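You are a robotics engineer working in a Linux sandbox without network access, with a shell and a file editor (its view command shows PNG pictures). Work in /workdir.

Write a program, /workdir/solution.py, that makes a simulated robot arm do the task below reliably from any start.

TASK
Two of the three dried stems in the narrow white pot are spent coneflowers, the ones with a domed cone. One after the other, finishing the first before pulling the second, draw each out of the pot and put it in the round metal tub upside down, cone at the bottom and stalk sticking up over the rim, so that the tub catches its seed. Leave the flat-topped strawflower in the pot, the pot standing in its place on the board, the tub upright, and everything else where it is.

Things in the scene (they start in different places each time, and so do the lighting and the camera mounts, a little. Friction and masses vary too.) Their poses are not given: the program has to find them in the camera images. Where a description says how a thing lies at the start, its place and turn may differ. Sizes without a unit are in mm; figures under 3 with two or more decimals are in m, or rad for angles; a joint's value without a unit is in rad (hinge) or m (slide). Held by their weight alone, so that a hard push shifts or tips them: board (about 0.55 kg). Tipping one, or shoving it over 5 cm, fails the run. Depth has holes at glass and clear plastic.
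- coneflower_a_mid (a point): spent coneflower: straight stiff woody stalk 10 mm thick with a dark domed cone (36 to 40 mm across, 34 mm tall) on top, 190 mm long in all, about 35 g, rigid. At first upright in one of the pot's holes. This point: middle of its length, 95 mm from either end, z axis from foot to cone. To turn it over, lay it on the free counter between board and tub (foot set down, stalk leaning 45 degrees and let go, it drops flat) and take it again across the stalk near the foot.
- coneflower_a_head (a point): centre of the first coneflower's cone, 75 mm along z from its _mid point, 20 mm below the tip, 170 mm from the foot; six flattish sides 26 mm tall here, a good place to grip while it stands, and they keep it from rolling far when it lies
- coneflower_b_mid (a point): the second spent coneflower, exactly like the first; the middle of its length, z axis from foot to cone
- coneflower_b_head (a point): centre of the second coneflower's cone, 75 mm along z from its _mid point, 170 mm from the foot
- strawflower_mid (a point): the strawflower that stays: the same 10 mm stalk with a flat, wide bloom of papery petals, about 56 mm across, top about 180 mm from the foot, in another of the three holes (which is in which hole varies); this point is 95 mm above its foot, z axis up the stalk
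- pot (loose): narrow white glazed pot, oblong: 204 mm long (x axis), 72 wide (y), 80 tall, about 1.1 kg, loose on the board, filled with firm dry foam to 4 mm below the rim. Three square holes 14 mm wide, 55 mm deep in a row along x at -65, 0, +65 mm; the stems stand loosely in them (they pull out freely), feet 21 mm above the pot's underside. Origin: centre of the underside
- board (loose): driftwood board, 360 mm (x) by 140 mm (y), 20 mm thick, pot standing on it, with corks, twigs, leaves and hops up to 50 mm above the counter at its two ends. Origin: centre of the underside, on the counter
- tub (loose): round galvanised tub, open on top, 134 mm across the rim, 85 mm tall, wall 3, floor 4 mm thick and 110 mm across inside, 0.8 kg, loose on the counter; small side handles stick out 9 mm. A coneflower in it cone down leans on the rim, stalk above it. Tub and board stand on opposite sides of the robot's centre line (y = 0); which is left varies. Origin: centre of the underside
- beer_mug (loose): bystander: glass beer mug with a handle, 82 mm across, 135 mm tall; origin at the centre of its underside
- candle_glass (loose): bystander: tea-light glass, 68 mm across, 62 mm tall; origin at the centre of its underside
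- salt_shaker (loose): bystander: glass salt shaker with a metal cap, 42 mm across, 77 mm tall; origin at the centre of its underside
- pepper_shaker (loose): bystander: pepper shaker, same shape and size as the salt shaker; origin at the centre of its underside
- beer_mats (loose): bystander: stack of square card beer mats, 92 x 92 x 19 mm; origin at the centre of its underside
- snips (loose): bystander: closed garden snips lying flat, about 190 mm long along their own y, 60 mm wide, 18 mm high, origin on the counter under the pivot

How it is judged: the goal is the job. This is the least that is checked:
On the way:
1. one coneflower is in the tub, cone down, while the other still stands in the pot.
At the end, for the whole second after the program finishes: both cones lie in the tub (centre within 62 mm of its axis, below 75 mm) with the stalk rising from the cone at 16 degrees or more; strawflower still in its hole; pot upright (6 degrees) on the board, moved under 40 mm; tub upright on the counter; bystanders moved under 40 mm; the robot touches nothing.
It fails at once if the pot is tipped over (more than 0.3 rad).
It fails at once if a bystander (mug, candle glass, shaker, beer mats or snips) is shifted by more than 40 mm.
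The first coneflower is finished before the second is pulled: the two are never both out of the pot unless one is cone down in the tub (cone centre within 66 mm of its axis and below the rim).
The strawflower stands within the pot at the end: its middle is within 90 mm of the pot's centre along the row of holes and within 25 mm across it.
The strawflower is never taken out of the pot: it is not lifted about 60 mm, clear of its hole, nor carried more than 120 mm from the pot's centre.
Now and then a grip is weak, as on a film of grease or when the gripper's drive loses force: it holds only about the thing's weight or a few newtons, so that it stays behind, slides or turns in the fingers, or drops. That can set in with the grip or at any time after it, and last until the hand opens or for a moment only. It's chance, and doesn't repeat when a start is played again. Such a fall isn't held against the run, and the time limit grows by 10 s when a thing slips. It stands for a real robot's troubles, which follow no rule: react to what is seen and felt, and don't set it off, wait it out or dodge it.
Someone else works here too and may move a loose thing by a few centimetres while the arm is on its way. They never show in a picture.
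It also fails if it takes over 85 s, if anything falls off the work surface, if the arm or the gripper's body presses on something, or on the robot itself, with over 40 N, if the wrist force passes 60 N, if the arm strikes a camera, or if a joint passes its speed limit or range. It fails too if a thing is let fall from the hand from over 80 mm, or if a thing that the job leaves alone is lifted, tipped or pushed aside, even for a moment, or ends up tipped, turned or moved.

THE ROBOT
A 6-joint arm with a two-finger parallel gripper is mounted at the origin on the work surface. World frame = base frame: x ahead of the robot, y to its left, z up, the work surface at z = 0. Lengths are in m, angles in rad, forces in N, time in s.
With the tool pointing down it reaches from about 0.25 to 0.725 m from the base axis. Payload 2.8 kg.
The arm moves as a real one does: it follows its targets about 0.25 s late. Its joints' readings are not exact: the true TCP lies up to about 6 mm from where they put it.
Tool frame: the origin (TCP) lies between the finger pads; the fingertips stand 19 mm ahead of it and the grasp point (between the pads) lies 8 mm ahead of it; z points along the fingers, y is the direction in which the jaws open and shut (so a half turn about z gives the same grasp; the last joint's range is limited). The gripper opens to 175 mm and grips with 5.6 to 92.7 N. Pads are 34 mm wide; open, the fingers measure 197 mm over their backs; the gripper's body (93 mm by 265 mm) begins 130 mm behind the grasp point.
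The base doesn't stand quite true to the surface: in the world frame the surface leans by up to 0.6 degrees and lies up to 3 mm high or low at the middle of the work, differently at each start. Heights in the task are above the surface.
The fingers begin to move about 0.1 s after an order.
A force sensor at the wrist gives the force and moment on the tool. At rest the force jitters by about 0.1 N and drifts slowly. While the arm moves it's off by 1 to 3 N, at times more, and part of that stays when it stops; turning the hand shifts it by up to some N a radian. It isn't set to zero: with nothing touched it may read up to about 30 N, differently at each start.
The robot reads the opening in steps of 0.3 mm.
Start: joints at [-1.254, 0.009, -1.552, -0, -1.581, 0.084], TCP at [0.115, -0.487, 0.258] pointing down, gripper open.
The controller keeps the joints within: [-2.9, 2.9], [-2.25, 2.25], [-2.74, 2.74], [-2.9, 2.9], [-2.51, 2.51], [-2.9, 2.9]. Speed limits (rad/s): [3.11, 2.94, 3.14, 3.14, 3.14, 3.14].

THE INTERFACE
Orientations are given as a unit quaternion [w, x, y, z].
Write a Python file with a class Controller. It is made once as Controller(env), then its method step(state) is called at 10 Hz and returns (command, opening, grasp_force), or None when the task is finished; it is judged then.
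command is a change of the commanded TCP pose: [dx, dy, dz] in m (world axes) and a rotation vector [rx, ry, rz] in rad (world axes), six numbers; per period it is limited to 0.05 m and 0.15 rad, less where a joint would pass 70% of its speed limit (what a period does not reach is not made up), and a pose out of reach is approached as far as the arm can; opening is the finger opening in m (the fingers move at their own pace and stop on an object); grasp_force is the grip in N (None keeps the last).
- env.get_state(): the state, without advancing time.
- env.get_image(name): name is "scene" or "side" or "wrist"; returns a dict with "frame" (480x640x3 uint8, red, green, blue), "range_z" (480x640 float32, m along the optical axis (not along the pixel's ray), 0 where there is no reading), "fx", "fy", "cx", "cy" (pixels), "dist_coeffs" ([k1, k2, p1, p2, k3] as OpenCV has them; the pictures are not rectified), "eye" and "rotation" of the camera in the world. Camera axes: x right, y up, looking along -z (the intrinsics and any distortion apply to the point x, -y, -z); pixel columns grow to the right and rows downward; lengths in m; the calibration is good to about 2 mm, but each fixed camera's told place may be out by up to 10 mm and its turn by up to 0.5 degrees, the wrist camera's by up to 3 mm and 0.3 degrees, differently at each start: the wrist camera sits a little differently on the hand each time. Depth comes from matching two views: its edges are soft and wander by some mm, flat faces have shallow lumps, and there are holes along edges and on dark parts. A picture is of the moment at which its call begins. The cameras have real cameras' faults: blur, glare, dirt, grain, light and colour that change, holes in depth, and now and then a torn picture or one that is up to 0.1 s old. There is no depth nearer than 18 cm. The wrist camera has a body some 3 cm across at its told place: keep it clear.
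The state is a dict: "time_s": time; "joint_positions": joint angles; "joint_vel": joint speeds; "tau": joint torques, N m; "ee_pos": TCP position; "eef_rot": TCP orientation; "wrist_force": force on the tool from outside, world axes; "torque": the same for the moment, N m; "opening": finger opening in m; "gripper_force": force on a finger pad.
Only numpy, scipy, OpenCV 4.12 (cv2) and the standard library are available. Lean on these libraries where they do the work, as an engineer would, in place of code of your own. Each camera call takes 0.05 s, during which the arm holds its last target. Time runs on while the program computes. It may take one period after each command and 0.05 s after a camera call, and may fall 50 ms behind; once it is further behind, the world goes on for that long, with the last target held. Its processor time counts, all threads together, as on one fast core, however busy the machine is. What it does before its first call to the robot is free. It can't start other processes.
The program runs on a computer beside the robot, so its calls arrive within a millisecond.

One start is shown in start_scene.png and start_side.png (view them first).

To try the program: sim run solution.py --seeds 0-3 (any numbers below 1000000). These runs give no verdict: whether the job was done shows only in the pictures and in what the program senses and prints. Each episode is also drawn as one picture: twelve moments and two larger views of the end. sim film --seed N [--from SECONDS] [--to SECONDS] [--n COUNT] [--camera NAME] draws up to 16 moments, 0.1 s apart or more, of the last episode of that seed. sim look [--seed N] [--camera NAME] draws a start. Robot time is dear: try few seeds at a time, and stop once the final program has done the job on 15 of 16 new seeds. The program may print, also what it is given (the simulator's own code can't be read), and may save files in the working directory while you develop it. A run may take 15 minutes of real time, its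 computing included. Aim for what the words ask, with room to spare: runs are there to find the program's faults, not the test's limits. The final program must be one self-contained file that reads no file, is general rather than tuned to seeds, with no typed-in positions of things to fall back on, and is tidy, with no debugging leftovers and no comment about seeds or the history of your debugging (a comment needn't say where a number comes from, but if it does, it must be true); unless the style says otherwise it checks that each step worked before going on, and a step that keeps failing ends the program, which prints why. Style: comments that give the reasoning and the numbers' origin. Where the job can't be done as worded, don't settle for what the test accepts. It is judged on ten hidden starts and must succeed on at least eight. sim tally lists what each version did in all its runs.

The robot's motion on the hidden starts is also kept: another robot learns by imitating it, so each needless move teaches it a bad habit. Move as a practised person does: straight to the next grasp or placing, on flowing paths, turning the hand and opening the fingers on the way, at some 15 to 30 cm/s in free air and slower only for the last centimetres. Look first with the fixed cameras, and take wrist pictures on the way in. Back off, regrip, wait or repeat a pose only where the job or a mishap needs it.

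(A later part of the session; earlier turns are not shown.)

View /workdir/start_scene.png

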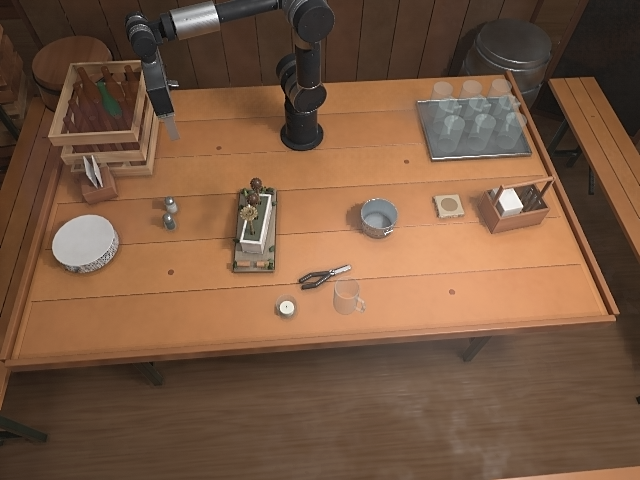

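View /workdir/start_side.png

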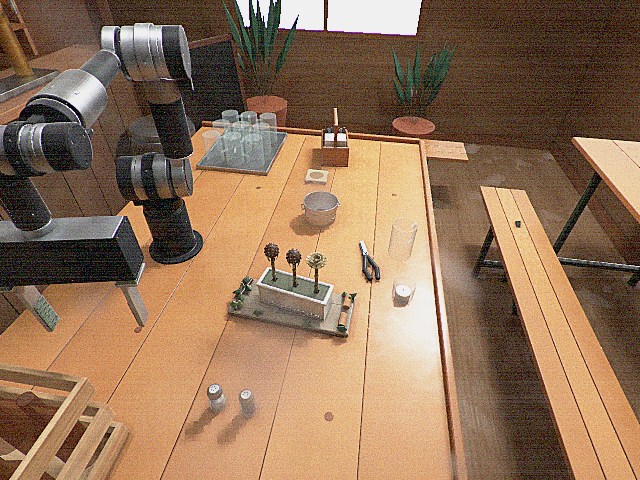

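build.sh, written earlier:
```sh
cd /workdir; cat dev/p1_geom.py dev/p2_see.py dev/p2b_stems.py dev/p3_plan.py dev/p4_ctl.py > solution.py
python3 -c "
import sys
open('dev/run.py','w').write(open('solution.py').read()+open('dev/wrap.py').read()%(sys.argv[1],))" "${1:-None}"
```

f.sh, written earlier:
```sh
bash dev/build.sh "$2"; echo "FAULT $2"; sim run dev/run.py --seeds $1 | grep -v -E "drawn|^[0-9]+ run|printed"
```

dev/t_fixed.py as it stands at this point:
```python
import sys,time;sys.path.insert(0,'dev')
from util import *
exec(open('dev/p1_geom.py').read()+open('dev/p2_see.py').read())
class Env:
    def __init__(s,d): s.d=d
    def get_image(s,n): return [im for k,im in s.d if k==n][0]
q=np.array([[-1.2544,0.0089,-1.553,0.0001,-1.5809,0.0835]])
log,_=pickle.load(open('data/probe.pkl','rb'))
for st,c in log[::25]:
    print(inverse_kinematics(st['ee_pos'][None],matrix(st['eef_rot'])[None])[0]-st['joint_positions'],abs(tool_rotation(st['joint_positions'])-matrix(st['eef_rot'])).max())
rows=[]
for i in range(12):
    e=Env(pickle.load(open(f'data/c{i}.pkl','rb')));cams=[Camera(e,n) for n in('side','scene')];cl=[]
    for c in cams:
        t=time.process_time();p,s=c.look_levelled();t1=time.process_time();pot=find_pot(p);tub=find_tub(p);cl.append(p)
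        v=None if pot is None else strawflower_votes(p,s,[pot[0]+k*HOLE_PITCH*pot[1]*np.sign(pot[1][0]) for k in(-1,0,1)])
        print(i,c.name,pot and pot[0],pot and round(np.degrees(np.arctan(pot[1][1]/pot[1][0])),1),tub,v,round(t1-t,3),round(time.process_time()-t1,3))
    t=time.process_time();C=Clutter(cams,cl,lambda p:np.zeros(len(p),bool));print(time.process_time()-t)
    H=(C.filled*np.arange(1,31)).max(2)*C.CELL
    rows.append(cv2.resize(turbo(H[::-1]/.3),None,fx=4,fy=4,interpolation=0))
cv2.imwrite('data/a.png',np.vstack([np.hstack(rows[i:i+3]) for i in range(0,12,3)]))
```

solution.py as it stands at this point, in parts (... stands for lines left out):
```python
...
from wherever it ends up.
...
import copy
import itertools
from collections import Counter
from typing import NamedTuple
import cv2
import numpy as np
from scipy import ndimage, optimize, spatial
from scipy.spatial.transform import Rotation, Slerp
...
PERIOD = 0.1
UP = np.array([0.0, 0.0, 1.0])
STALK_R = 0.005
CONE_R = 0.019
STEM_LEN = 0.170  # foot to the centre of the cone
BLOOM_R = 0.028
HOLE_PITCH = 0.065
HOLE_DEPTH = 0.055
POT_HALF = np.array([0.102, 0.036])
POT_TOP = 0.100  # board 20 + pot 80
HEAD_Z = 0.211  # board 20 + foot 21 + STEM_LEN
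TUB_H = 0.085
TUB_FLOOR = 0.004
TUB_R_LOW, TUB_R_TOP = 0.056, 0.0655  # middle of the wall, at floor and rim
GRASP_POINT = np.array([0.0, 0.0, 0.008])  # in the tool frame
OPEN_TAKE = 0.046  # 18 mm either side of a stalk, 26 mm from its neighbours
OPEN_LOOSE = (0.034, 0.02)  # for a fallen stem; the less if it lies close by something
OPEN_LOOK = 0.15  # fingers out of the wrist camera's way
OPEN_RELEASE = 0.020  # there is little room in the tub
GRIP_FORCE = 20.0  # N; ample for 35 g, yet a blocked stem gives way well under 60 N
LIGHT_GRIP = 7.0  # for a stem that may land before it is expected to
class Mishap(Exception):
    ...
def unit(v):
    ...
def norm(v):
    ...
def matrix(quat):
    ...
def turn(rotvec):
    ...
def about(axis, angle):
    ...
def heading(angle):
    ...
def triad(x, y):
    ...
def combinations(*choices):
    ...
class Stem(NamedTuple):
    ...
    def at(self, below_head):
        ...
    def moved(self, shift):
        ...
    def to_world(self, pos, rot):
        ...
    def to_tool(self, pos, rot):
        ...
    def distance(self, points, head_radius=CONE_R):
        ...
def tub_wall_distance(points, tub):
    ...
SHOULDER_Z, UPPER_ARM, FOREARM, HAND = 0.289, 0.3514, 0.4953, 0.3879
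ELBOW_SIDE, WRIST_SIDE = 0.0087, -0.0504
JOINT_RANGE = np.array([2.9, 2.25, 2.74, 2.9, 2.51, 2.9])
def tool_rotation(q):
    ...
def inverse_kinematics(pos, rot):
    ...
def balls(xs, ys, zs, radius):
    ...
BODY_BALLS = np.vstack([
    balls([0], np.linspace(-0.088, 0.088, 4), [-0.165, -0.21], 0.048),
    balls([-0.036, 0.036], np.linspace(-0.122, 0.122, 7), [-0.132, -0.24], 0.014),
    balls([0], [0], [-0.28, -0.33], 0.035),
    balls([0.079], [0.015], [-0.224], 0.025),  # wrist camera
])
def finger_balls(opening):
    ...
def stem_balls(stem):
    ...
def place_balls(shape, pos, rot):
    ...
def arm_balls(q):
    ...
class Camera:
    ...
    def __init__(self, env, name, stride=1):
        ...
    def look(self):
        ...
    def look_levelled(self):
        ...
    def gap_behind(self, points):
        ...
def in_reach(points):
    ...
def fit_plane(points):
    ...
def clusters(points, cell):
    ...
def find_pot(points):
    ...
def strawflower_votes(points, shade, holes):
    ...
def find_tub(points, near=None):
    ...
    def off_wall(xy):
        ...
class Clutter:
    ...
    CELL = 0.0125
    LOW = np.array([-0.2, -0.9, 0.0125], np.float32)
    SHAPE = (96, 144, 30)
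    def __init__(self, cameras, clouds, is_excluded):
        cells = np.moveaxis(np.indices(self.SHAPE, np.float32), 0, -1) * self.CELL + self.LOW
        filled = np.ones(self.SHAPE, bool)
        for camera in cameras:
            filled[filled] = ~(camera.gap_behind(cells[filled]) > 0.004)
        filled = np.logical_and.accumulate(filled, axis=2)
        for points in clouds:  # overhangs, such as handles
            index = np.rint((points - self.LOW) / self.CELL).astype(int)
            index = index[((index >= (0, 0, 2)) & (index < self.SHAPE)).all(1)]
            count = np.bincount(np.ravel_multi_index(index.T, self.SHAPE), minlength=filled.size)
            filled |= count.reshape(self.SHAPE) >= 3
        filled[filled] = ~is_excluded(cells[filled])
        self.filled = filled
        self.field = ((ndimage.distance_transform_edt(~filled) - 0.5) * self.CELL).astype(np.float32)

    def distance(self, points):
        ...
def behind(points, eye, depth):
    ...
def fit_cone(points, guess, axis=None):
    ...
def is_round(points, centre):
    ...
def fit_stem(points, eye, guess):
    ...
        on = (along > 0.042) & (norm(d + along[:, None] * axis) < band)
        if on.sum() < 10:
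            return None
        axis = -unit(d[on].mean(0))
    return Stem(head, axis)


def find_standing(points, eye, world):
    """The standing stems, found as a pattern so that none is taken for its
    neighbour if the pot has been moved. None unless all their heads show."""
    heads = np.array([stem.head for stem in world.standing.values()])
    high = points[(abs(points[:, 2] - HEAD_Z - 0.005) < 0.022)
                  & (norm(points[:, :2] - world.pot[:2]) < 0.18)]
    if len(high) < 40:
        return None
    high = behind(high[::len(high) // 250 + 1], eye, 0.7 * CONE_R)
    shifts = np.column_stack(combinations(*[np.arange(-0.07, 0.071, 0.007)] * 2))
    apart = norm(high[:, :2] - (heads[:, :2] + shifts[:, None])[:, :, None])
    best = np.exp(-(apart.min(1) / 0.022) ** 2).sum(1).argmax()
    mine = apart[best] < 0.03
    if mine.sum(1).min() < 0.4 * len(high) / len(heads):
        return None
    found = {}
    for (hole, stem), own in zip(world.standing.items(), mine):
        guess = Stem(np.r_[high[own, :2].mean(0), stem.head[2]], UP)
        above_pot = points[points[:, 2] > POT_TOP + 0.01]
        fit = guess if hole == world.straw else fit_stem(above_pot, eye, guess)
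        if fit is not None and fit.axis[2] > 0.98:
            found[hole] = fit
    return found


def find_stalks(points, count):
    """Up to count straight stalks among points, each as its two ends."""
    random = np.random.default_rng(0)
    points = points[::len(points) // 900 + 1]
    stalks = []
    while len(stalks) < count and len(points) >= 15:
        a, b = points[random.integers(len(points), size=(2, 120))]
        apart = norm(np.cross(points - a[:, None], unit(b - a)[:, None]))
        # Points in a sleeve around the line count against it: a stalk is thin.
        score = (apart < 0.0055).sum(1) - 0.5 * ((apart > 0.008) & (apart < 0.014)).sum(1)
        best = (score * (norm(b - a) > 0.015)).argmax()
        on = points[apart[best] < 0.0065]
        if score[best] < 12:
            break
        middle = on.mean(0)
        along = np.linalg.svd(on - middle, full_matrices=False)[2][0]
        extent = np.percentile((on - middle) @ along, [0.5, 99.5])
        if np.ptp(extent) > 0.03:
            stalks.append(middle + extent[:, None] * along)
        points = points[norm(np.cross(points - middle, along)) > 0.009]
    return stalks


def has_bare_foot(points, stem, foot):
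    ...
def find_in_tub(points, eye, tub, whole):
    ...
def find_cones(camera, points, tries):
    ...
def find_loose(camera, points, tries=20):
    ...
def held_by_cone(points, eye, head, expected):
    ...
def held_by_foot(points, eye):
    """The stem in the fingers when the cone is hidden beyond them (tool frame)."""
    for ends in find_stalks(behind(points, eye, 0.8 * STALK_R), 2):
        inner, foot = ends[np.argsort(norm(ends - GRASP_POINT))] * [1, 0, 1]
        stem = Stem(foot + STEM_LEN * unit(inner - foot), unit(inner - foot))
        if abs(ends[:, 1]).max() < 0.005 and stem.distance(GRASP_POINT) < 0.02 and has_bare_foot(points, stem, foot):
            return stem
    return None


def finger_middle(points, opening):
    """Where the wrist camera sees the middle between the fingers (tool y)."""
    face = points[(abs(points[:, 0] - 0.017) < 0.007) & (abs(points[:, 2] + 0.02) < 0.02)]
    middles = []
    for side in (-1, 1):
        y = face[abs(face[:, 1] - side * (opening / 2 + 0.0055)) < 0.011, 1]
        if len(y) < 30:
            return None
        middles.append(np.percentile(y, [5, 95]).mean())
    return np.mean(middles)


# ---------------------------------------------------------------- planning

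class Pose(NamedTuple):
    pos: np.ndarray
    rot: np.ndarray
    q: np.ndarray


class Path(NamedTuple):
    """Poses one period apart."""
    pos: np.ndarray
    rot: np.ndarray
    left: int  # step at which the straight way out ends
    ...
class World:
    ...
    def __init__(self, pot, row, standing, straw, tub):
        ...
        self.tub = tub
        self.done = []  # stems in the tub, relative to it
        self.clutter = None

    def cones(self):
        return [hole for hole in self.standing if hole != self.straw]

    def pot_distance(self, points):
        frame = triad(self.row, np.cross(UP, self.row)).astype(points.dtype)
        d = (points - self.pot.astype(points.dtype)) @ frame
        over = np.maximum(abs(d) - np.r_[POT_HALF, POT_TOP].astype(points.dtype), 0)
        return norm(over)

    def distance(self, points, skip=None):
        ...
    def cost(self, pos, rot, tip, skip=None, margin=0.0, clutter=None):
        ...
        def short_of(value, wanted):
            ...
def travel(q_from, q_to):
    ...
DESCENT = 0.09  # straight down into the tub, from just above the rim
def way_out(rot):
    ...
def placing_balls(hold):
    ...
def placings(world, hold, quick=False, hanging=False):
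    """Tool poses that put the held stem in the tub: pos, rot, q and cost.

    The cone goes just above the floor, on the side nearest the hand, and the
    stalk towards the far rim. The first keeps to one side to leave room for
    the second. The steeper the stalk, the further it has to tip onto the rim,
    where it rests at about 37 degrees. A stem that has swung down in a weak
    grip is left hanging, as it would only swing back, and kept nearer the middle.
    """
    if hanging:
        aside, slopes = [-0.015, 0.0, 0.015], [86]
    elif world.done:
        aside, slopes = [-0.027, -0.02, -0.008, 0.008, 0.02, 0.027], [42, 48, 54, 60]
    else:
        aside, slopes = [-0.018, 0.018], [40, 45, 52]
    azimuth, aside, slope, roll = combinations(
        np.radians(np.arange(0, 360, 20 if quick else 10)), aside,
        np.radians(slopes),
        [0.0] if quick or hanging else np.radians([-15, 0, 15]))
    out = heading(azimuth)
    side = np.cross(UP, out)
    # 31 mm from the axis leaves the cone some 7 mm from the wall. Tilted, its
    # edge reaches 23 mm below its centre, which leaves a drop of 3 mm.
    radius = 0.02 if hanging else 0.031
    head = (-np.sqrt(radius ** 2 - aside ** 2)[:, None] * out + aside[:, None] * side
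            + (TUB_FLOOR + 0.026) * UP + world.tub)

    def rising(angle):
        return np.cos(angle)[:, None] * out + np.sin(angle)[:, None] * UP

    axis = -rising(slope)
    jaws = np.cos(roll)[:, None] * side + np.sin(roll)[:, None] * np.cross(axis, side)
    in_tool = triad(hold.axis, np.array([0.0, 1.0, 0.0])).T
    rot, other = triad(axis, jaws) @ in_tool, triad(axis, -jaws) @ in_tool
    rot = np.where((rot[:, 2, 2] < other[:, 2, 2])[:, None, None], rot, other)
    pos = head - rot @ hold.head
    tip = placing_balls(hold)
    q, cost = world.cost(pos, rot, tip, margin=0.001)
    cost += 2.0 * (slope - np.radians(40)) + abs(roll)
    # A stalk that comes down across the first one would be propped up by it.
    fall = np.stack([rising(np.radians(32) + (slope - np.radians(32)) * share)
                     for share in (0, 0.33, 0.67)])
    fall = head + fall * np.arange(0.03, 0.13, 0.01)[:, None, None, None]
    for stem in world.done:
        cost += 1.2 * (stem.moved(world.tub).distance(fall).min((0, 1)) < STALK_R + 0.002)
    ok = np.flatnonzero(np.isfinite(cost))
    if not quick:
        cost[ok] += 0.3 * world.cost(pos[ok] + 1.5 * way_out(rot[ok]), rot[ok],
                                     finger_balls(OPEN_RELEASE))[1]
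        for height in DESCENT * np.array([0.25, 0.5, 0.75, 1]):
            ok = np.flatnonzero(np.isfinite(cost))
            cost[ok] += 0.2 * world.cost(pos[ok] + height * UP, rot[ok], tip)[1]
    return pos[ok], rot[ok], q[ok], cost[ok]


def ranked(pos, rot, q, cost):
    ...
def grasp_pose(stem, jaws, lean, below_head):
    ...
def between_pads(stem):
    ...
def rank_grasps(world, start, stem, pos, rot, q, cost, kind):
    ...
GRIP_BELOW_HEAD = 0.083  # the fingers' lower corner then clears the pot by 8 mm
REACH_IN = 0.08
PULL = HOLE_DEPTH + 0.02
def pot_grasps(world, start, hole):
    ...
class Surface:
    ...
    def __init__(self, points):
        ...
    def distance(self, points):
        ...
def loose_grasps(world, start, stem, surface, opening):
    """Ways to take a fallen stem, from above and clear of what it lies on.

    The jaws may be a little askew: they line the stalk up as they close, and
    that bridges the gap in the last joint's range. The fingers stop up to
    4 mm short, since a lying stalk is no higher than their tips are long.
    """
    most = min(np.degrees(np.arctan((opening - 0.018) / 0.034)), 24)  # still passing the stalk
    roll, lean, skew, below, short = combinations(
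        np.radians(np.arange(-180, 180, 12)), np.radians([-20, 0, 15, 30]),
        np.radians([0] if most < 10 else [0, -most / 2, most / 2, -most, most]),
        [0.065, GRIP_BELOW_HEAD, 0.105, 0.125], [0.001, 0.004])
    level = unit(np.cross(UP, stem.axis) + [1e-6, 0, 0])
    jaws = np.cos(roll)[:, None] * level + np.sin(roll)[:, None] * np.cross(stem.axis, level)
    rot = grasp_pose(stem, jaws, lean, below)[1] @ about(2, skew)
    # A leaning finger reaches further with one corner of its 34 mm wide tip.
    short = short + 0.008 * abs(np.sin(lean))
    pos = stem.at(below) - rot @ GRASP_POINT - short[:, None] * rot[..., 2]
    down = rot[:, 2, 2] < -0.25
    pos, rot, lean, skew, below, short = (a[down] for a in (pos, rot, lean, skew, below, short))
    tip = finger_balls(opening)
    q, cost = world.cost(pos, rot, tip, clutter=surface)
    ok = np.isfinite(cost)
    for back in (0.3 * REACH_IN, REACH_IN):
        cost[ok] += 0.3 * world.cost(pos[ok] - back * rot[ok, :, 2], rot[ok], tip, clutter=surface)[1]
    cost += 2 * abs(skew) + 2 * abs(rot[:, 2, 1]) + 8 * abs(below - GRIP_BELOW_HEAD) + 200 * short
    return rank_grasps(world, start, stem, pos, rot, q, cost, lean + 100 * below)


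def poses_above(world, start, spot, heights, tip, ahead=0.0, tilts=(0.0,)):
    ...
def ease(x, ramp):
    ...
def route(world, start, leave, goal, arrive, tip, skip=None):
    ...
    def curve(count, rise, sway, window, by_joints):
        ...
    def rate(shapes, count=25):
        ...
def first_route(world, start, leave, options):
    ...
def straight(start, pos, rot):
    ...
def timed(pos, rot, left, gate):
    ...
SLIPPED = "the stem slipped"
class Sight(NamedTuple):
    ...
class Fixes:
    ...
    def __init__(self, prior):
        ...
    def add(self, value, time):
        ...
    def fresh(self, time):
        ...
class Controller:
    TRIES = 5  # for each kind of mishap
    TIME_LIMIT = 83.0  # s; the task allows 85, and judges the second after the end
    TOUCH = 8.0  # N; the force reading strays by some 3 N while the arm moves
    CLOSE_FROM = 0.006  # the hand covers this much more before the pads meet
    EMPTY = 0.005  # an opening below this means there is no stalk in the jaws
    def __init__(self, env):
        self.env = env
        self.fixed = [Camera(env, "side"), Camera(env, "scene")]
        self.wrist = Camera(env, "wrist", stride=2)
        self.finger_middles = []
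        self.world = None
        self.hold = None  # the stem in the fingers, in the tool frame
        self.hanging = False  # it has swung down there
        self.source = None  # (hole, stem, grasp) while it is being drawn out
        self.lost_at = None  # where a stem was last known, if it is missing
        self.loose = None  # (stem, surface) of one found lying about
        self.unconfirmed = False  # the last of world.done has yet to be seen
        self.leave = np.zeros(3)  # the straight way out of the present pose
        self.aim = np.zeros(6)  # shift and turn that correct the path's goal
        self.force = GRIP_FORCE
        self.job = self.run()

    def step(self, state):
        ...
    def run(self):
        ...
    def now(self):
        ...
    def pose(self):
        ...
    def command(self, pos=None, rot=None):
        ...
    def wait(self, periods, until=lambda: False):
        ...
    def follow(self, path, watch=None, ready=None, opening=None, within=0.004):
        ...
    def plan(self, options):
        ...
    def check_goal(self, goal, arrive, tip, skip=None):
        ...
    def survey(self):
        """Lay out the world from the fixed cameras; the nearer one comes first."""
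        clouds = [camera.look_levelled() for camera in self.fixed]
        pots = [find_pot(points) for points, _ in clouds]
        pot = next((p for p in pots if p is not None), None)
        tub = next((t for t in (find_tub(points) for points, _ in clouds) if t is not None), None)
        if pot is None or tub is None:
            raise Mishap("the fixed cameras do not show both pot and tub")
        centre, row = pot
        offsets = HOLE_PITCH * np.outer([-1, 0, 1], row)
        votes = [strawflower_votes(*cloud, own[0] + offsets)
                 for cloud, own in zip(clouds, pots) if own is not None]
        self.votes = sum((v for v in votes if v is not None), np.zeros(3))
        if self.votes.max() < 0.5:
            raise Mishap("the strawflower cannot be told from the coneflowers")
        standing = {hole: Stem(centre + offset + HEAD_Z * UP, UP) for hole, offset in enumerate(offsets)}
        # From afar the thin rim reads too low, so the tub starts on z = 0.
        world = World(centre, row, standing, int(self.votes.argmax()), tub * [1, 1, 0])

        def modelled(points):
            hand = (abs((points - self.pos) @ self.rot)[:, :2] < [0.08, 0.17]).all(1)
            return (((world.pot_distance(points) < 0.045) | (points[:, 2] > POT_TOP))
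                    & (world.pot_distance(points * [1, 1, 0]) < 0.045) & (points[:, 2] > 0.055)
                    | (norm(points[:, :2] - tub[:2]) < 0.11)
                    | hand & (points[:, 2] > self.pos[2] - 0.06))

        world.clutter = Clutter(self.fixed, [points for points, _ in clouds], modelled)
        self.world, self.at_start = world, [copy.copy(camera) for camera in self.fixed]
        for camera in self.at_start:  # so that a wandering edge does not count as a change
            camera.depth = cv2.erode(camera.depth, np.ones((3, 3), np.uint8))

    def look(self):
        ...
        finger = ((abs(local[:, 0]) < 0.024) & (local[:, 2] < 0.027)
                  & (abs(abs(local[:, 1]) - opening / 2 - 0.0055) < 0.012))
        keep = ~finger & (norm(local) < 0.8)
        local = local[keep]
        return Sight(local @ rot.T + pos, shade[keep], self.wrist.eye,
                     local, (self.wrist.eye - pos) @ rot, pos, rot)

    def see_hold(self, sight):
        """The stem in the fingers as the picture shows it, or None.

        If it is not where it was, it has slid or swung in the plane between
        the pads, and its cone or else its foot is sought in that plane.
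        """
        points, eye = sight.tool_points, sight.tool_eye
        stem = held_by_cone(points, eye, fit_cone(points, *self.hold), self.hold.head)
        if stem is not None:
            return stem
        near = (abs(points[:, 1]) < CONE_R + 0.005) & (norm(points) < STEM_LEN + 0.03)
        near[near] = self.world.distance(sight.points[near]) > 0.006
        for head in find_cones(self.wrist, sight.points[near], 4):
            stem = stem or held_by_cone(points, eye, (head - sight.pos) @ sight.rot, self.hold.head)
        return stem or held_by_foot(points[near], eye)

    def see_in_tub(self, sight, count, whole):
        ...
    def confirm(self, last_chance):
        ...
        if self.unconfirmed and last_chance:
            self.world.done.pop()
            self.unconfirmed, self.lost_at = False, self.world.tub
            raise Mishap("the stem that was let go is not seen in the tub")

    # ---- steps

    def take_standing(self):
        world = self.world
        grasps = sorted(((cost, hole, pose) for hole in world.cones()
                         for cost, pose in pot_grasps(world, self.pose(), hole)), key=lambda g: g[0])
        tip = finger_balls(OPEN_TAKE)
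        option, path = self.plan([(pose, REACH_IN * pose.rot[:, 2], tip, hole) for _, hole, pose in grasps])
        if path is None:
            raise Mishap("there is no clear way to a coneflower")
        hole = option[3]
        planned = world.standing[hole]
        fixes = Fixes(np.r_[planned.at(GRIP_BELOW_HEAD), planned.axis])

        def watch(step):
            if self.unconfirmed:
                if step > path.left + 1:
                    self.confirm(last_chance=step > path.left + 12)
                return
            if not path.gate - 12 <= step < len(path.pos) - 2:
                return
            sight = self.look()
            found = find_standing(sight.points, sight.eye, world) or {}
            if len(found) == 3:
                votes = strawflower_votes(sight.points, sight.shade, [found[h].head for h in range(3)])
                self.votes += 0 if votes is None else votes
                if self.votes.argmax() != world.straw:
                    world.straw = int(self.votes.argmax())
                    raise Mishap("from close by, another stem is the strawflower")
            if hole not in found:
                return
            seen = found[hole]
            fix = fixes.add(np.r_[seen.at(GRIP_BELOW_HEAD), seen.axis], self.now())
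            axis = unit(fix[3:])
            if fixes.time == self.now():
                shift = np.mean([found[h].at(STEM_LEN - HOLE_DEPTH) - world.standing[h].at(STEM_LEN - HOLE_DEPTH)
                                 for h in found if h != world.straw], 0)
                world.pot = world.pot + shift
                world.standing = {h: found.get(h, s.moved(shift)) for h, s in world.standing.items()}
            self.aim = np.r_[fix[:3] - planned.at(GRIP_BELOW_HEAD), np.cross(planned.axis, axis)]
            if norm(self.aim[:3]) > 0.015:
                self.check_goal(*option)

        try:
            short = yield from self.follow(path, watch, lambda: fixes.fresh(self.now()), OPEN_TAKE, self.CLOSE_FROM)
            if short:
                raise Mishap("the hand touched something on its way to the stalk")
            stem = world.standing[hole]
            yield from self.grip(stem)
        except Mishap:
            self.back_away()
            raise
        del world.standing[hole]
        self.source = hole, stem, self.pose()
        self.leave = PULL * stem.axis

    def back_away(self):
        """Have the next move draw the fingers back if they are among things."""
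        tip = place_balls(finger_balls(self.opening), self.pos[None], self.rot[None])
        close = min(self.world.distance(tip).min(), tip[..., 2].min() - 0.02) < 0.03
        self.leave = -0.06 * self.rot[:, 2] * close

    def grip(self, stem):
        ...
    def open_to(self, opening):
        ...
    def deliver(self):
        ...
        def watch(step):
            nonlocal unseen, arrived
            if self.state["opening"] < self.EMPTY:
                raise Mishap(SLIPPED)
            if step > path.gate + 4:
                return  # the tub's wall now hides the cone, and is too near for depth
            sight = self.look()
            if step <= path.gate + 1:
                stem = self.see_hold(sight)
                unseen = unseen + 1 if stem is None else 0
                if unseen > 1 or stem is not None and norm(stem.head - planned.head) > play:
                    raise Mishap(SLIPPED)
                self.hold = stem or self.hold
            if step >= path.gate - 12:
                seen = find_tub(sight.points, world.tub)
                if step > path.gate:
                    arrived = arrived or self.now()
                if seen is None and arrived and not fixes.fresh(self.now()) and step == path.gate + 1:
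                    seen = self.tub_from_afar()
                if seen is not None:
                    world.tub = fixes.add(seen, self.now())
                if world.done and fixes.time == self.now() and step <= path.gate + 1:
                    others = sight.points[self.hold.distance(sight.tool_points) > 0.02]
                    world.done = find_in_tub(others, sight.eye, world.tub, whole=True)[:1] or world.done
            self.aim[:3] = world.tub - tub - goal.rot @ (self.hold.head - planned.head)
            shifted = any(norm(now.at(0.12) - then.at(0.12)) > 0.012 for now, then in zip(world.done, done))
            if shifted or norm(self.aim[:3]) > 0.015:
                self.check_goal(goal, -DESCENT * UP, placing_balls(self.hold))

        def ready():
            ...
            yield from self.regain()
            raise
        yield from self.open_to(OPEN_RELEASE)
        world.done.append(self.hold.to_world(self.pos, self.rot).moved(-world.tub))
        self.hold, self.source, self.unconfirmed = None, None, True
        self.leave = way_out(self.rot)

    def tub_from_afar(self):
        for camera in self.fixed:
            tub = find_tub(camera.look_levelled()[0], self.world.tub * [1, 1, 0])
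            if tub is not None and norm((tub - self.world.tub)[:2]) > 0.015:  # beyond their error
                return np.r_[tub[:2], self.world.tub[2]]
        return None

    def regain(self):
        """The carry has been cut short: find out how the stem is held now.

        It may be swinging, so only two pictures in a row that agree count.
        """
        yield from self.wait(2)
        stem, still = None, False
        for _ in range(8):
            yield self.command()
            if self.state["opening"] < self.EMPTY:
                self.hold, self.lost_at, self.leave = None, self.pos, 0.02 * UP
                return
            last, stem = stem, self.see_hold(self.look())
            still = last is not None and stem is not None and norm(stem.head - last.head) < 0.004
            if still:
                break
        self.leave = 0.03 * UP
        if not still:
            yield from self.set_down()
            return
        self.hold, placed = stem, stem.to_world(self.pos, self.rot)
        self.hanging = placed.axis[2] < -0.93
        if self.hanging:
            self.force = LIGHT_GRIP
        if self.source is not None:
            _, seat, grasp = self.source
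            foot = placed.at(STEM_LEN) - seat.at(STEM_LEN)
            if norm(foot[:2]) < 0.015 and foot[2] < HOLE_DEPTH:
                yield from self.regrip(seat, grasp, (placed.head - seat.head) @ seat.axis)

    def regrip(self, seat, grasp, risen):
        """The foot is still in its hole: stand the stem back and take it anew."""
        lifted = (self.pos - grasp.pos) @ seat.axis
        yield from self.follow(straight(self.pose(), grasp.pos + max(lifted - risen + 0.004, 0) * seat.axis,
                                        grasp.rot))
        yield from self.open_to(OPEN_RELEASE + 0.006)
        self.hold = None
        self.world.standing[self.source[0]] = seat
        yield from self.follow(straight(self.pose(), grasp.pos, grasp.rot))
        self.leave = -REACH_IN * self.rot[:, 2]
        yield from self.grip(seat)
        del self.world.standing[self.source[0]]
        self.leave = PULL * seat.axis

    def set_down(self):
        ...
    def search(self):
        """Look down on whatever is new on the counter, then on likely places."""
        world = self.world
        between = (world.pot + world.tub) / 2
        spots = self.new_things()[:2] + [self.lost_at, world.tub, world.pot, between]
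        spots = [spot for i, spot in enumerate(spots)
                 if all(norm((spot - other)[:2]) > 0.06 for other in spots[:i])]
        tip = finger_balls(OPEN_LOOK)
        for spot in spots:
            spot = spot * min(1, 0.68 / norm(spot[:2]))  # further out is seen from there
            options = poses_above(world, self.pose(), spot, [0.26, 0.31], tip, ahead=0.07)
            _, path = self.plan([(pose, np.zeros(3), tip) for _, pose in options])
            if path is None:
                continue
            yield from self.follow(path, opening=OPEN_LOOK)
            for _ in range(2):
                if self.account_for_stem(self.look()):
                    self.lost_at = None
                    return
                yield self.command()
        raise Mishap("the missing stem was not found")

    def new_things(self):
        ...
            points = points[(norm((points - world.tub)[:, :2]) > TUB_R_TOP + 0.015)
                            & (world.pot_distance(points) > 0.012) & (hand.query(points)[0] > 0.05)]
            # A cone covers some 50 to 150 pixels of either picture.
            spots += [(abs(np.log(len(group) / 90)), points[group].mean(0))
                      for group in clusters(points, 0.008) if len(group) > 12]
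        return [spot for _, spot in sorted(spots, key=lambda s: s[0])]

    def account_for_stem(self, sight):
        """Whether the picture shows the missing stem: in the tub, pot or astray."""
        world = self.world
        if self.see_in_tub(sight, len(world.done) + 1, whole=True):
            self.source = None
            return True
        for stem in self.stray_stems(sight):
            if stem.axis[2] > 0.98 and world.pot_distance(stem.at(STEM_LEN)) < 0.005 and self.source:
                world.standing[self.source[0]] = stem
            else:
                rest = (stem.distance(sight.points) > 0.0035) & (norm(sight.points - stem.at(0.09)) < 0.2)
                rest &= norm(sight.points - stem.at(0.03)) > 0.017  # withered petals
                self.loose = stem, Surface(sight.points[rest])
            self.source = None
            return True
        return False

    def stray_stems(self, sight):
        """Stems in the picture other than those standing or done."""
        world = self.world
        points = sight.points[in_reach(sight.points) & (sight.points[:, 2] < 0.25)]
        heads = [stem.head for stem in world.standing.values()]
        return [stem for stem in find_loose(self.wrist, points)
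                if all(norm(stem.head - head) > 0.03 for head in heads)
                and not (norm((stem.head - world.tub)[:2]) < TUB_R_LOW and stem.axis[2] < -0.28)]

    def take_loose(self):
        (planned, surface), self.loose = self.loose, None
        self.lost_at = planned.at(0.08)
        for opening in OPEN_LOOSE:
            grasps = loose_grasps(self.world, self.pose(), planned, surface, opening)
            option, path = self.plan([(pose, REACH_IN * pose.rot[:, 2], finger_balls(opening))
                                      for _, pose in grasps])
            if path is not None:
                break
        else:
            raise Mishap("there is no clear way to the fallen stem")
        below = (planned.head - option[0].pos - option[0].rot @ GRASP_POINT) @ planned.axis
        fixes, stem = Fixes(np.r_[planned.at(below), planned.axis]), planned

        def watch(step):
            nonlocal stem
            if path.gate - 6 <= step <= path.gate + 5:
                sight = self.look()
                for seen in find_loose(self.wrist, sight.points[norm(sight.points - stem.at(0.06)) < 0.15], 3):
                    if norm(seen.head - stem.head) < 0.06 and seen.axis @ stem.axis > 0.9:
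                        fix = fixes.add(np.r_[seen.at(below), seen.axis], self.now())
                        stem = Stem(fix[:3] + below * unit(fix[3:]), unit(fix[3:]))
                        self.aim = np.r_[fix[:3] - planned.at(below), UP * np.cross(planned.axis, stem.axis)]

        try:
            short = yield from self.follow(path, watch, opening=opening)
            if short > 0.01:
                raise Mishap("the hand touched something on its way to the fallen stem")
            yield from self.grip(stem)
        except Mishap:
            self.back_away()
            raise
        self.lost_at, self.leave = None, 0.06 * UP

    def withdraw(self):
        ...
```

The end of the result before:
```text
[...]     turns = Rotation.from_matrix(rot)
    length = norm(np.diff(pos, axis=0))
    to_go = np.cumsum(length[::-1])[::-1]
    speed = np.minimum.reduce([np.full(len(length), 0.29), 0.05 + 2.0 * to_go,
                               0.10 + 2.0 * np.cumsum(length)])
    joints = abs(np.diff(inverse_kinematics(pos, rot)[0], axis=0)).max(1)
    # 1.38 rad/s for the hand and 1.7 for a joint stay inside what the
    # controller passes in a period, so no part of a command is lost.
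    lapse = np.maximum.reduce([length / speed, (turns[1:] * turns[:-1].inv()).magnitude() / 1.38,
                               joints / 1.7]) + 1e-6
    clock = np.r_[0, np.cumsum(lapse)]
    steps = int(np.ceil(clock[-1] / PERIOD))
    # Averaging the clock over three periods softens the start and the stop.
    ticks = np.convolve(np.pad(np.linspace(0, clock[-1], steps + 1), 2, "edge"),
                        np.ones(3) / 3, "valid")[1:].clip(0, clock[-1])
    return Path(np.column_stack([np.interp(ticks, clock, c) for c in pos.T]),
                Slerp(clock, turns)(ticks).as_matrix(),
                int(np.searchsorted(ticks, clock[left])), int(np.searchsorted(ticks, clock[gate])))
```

```bash
cd /workdir; python3 - <<'E'
def rep(a,b):
    global s
    assert s.count(a)>=1,a
    s=s.replace(a,b)
s=open('dev/p2_see.py').read()
rep("        self.filled = filled\n","")
rep("        self.field = ((ndimage.distance_transform_edt(~filled) - 0.5) * self.CELL).astype(np.float32)","        self.field = np.float32((ndimage.distance_transform_edt(~filled) - 0.5) * self.CELL)")
open('dev/p2_see.py','w').write(s)

s=open('dev/p2b_stems.py').read()
a=s.index('def find_standing');b=s.index('def find_stalks')
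s=s[:a]+'''def find_heads(points, eye, world):
    """Rough poses of the standing stems, by hole; empty unless all show.

    They are found as one pattern, so that none is taken for its neighbour if
    the pot has been moved.
    """
    heads = np.array([stem.head for stem in world.standing.values()])
    high = points[(abs(points[:, 2] - HEAD_Z - 0.005) < 0.022)
                  & (norm(points[:, :2] - world.pot[:2]) < 0.18)]
    if len(high) < 40:
        return {}
    high = behind(high[::len(high) // 250 + 1], eye, 0.7 * CONE_R)
    shifts = np.column_stack(combinations(*[np.arange(-0.07, 0.071, 0.007)] * 2))
    apart = norm(high[:, :2] - (heads[:, :2] + shifts[:, None])[:, :, None])
    best = np.exp(-(apart.min(1) / 0.022) ** 2).sum(1).argmax()
    mine = apart[best] < 0.03
    if mine.sum(1).min() < 0.4 * len(high) / len(heads):
        return {}
    return {hole: Stem(np.r_[high[own, :2].mean(0), head[2]], UP)
            for hole, head, own in zip(world.standing, heads, mine)}


'''+s[b:]
rep('''        if abs(ends[:, 1]).max() < 0.005 and stem.distance(GRASP_POINT) < 0.02 and has_bare_foot(points, stem, foot):
''','''        in_jaws = abs(ends[:, 1]).max() < 0.005 and stem.distance(GRASP_POINT) < 0.02
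        if in_jaws and has_bare_foot(points, stem, foot):
''')
open('dev/p2b_stems.py','w').write(s)

s=open('dev/p3_plan.py').read()
rep('''        cost[ok] += 0.3 * world.cost(pos[ok] - back * rot[ok, :, 2], rot[ok], tip, clutter=surface)[1]
''','''        on_the_way = pos[ok] - back * rot[ok, :, 2]
        cost[ok] += 0.3 * world.cost(on_the_way, rot[ok], tip, clutter=surface)[1]
''')
rep('''        np.radians(np.arange(0, 360, 20 if quick else 10)), aside,
        np.radians(slopes),
''','''        np.radians(np.arange(0, 360, 20 if quick else 10)), aside, np.radians(slopes),
''')
rep("    left: int  # step at which the straight way out ends","    left: int  # step at which the straight way out ends")
open('dev/p3_plan.py','w').write(s)

s=open('dev/p4_ctl.py').read()
rep("        self.world = None\n","""        self.state = self.pos = self.rot = self.opening = None  # the last three as commanded
        self.mount = None  # the wrist camera's told place and turn in the tool frame
        self.world = None
        self.at_start = []  # the fixed cameras' first pictures
        self.votes = np.zeros(3)  # for the strawflower's hole
""")
rep('''        if self.votes.max() < 0.5:
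''','''        if not self.votes.any():
''')
rep('"the strawflower cannot be told from the coneflowers"','"the fixed cameras do not show three flower heads"')
rep('''        standing = {hole: Stem(centre + offset + HEAD_Z * UP, UP) for hole, offset in enumerate(offsets)}
''','''        standing = {hole: Stem(centre + offsets[hole] + HEAD_Z * UP, UP) for hole in range(3)}
''')
rep('''            hand = (abs((points - self.pos) @ self.rot)[:, :2] < [0.08, 0.17]).all(1)
            return (((world.pot_distance(points) < 0.045) | (points[:, 2] > POT_TOP))
                    & (world.pot_distance(points * [1, 1, 0]) < 0.045) & (points[:, 2] > 0.055)
                    | (norm(points[:, :2] - tub[:2]) < 0.11)
                    | hand & (points[:, 2] > self.pos[2] - 0.06))
''','''            """The pot above the board's trimmings, the tub, and the hand itself."""
            z = points[:, 2]
            at_pot = (world.pot_distance(points * [1, 1, 0]) < 0.045) & (z > 0.055)
            at_tub = norm(points[:, :2] - tub[:2]) < 0.11
            in_line = (abs((points - self.pos) @ self.rot)[:, :2] < [0.08, 0.17]).all(1)
            return at_pot | at_tub | in_line & (z > self.pos[2] - 0.06)
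''')
a=s.index('    def take_standing');b=s.index('    def back_away')
s=s[:a]+'''    def take_standing(self):
        """Reach in from the side and grip the handiest coneflower's stalk."""
        world = self.world
        grasps = [(cost, pose, hole) for hole in world.cones()
                  for cost, pose in pot_grasps(world, self.pose(), hole)]
        option, path = self.plan([(pose, REACH_IN * pose.rot[:, 2], finger_balls(OPEN_TAKE), hole)
                                  for _, pose, hole in sorted(grasps, key=lambda g: g[0])])
        if path is None:
            raise Mishap("there is no clear way to a coneflower")
        hole = option[3]
        planned = world.standing[hole]
        fixes = Fixes(np.r_[planned.at(GRIP_BELOW_HEAD), planned.axis])

        def watch(step):
            if self.unconfirmed:
                if step > path.left + 1:
                    self.confirm(last_chance=step > path.left + 12)
                return
            found = self.see_standing() if path.gate - 12 <= step < len(path.pos) - 2 else {}
            if hole not in found:
                return
            fix = fixes.add(np.r_[found[hole].at(GRIP_BELOW_HEAD), found[hole].axis], self.now())
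            if fixes.fresh(self.now()):
                world.update_pot(found)
            self.aim = np.r_[fix[:3] - planned.at(GRIP_BELOW_HEAD),
                             np.cross(planned.axis, unit(fix[3:]))]
            if norm(self.aim[:3]) > 0.015:
                self.check_goal(*option)

        try:
            if (yield from self.follow(path, watch, lambda: fixes.fresh(self.now()),
                                       OPEN_TAKE, self.CLOSE_FROM)):
                raise Mishap("the hand touched something on its way to the stalk")
            yield from self.grip(world.standing[hole])
        except Mishap:
            self.back_away()
            raise
        stem = world.standing.pop(hole)
        self.source, self.leave = (hole, stem, self.pose()), PULL * stem.axis

'''+s[b:]
rep('''    def see_hold(''','''    def see_standing(self):
        """The standing stems that a wrist picture shows well, by hole."""
        world, sight = self.world, self.look()
        rough = find_heads(sight.points, sight.eye, world)
        if len(rough) == 3:
            votes = strawflower_votes(sight.points, sight.shade, [rough[h].head for h in range(3)])
            self.votes += 0 if votes is None else votes
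            if self.votes.argmax() != world.straw:
                world.straw = int(self.votes.argmax())
                raise Mishap("from close by, another stem is the strawflower")
        above_pot = sight.points[sight.points[:, 2] > POT_TOP + 0.01]
        fits = {hole: stem if hole == world.straw else fit_stem(above_pot, sight.eye, stem)
                for hole, stem in rough.items()}
        return {hole: fit for hole, fit in fits.items() if fit is not None and fit.axis[2] > 0.98}

    def see_hold(''')
rep('''                if seen is None and arrived and not fixes.fresh(self.now()) and step == path.gate + 1:
''','''                if seen is None and step == path.gate + 1 and not fixes.fresh(self.now()):
''')
rep('''                    world.done = find_in_tub(others, sight.eye, world.tub, whole=True)[:1] or world.done
''','''                    first = find_in_tub(others, sight.eye, world.tub, whole=True)
                    world.done = first[:1] or world.done
''')
rep('''            shifted = any(norm(now.at(0.12) - then.at(0.12)) > 0.012 for now, then in zip(world.done, done))
''','''            shifted = any(norm(now.at(0.12) - then.at(0.12)) > 0.012
                          for now, then in zip(world.done, done))
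''')
rep('''    def tub_from_afar(self):
''','''    def tub_from_afar(self):
        """Where a fixed camera sees the tub, if it has plainly been moved."""
''')
rep('''        self.leave = 0.03 * UP
        if not still:
''','''        self.leave = 0.03 * UP
        if not still:
            if self.world.pot_distance(self.pos * [1, 1, 0]) < 0.02:
                self.leave = PULL * UP  # its foot may be in the hole yet
''')
rep('''        lifted = (self.pos - grasp.pos) @ seat.axis
        yield from self.follow(straight(self.pose(), grasp.pos + max(lifted - risen + 0.004, 0) * seat.axis,
                                        grasp.rot))
''','''        slid = (self.pos - grasp.pos) @ seat.axis - risen
        seated = grasp.pos + max(slid + 0.004, 0) * seat.axis
        yield from self.follow(straight(self.pose(), seated, grasp.rot))
''')
a=s.index('    def account_for_stem');b=s.index('    def stray_stems')
s=s[:a]+'''    def account_for_stem(self, sight):
        """Whether the picture shows the missing stem: in the tub, its hole or astray."""
        world, points = self.world, sight.points
        if self.see_in_tub(sight, len(world.done) + 1, whole=True):
            return True
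        if self.source is not None:
            hole, seat, _ = self.source
            head = fit_cone(points, seat.head)
            if head is not None and norm(head - seat.head) < 0.02 and is_round(points, head):
                world.standing[hole] = seat
                return True
        for stem in self.stray_stems(sight):
            petals = norm(points - stem.at(0.03)) < 0.017
            around = (stem.distance(points) > 0.0035) & (norm(points - stem.at(0.09)) < 0.2)
            self.loose = stem, Surface(points[around & ~petals])
            return True
        return False

'''+s[b:]
rep("                    self.lost_at = None\n                    return","                    self.lost_at = self.source = None\n                    return")
a=s.index("            if path.gate - 6 <= step <= path.gate + 5:");b=s.index("        try:\n            short = yield from self.follow(path, watch, opening=opening)")
s=s[:a]+'''            if not path.gate - 6 <= step <= path.gate + 5:
                return
            points = self.look().points
            for seen in find_loose(self.wrist, points[norm(points - stem.at(0.06)) < 0.15], 3):
                if norm(seen.head - stem.head) < 0.06 and seen.axis @ stem.axis > 0.9:
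                    fix = fixes.add(np.r_[seen.at(below), seen.axis], self.now())
                    stem = Stem(fix[:3] + below * unit(fix[3:]), unit(fix[3:]))
                    self.aim = np.r_[fix[:3] - planned.at(below),
                                     UP * np.cross(planned.axis, stem.axis)]

'''+s[b:]
rep("    def take_loose(self):\n",'    def take_loose(self):\n        """Grip a fallen stem; until that works it still counts as missing."""\n')
rep("self.lost_at, self.leave = None, 0.06 * UP","self.lost_at, self.leave = None, PULL * UP")
open('dev/p4_ctl.py','w').write(s)
s=open('dev/p3_plan.py').read()
rep('''    def pot_distance(''','''    def update_pot(self, found):
        """Take in freshly seen stems; the pot moves as the coneflowers' holes do."""
        rim = STEM_LEN - HOLE_DEPTH
        shift = np.mean([stem.at(rim) - self.standing[hole].at(rim)
                         for hole, stem in found.items() if hole != self.straw], 0)
        self.pot = self.pot + shift
        self.standing = {hole: found.get(hole, stem.moved(shift))
                         for hole, stem in self.standing.items()}

    def pot_distance(''')
open('dev/p3_plan.py','w').write(s)
E
bash dev/build.sh; awk 'length>100{print FNR": "length}' solution.py; python3 -m pyflakes solution.py 2>&1 | head -3; rm -rf data/r_*
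bash dev/f.sh 16 "[(1,0,9,0.03),(3,20,23,0.025)]"
```

```text
FAULT [(1,0,9,0.03),(3,20,23,0.025)]
seed 16: ran (30.28 s, 0.38 s of it while the program computed)
  peaks (forces smoothed over 0.04 s; joint_speed as a share of its limit): {'wrist_N': 4.79, 'joint_speed': 0.52}; upsets: ['tub was moved 20 mm at 10.3 s']
    /workdir/data/r_0.6437
      0.0-4.0 take_standing n 31 to [ 0.462 -0.302  0.134] az -99 pitch 10 aim [-2. 15.  4.] short 0.000
      5.2-5.6 move n 3 to [ 0.461 -0.302  0.178] az -99 pitch 10 aim [0. 0. 0.] short 0.000
      5.9-6.9 move n 8 to [ 0.462 -0.302  0.134] az -99 pitch 10 aim [0. 0. 0.] short 0.000
      regain (array([ 0.082, -0.   , -0.006]), array([ 0.98,  0.  , -0.18])) hanging False
    7.2 s: the stem slipped
      7.3-12.0 deliver n 37 to [0.503 0.329 0.107] az 110 pitch 28 aim [18.  3.  7.] short 0.000
      12.2-16.1 take_standing n 33 to [ 0.4   -0.291  0.133] az -109 pitch 10 aim [ 0. -0.  0.] short 0.000
      regain None hanging False
    19.7 s: the stem slipped
      new [array([0.57, 0.05, 0.03]), array([0.58, 0.08, 0.03])]
      19.8-21.5 move n 14 to [0.56 0.12 0.26] az 2 pitch 90 aim [0. 0. 0.] short 0.000
      account 21.48 True (array([0.576, 0.07 , 0.029]), array([ 0.64, -0.76,  0.1 ]))
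      21.5-23.9 take_loose n 17 to [0.533 0.121 0.034] az -50 pitch 85 aim [-1.  0. -0.] short 0.000
      24.2-27.3 deliver n 24 to [0.538 0.344 0.098] az 112 pitch 34 aim [ 1. -0.  1.] short 0.000
      27.5-28.8 move n 11 to [0.561 0.287 0.183] az 112 pitch 34 aim [0. 0. 0.] short 0.000
    Both coneflowers are in the tub, cone down.
      done [(array([-0.002, -0.02 ,  0.025]), 41), (array([0.031, 0.008, 0.023]), 49)] votes [-2.2 -0.  10. ] aside -0.0004
```

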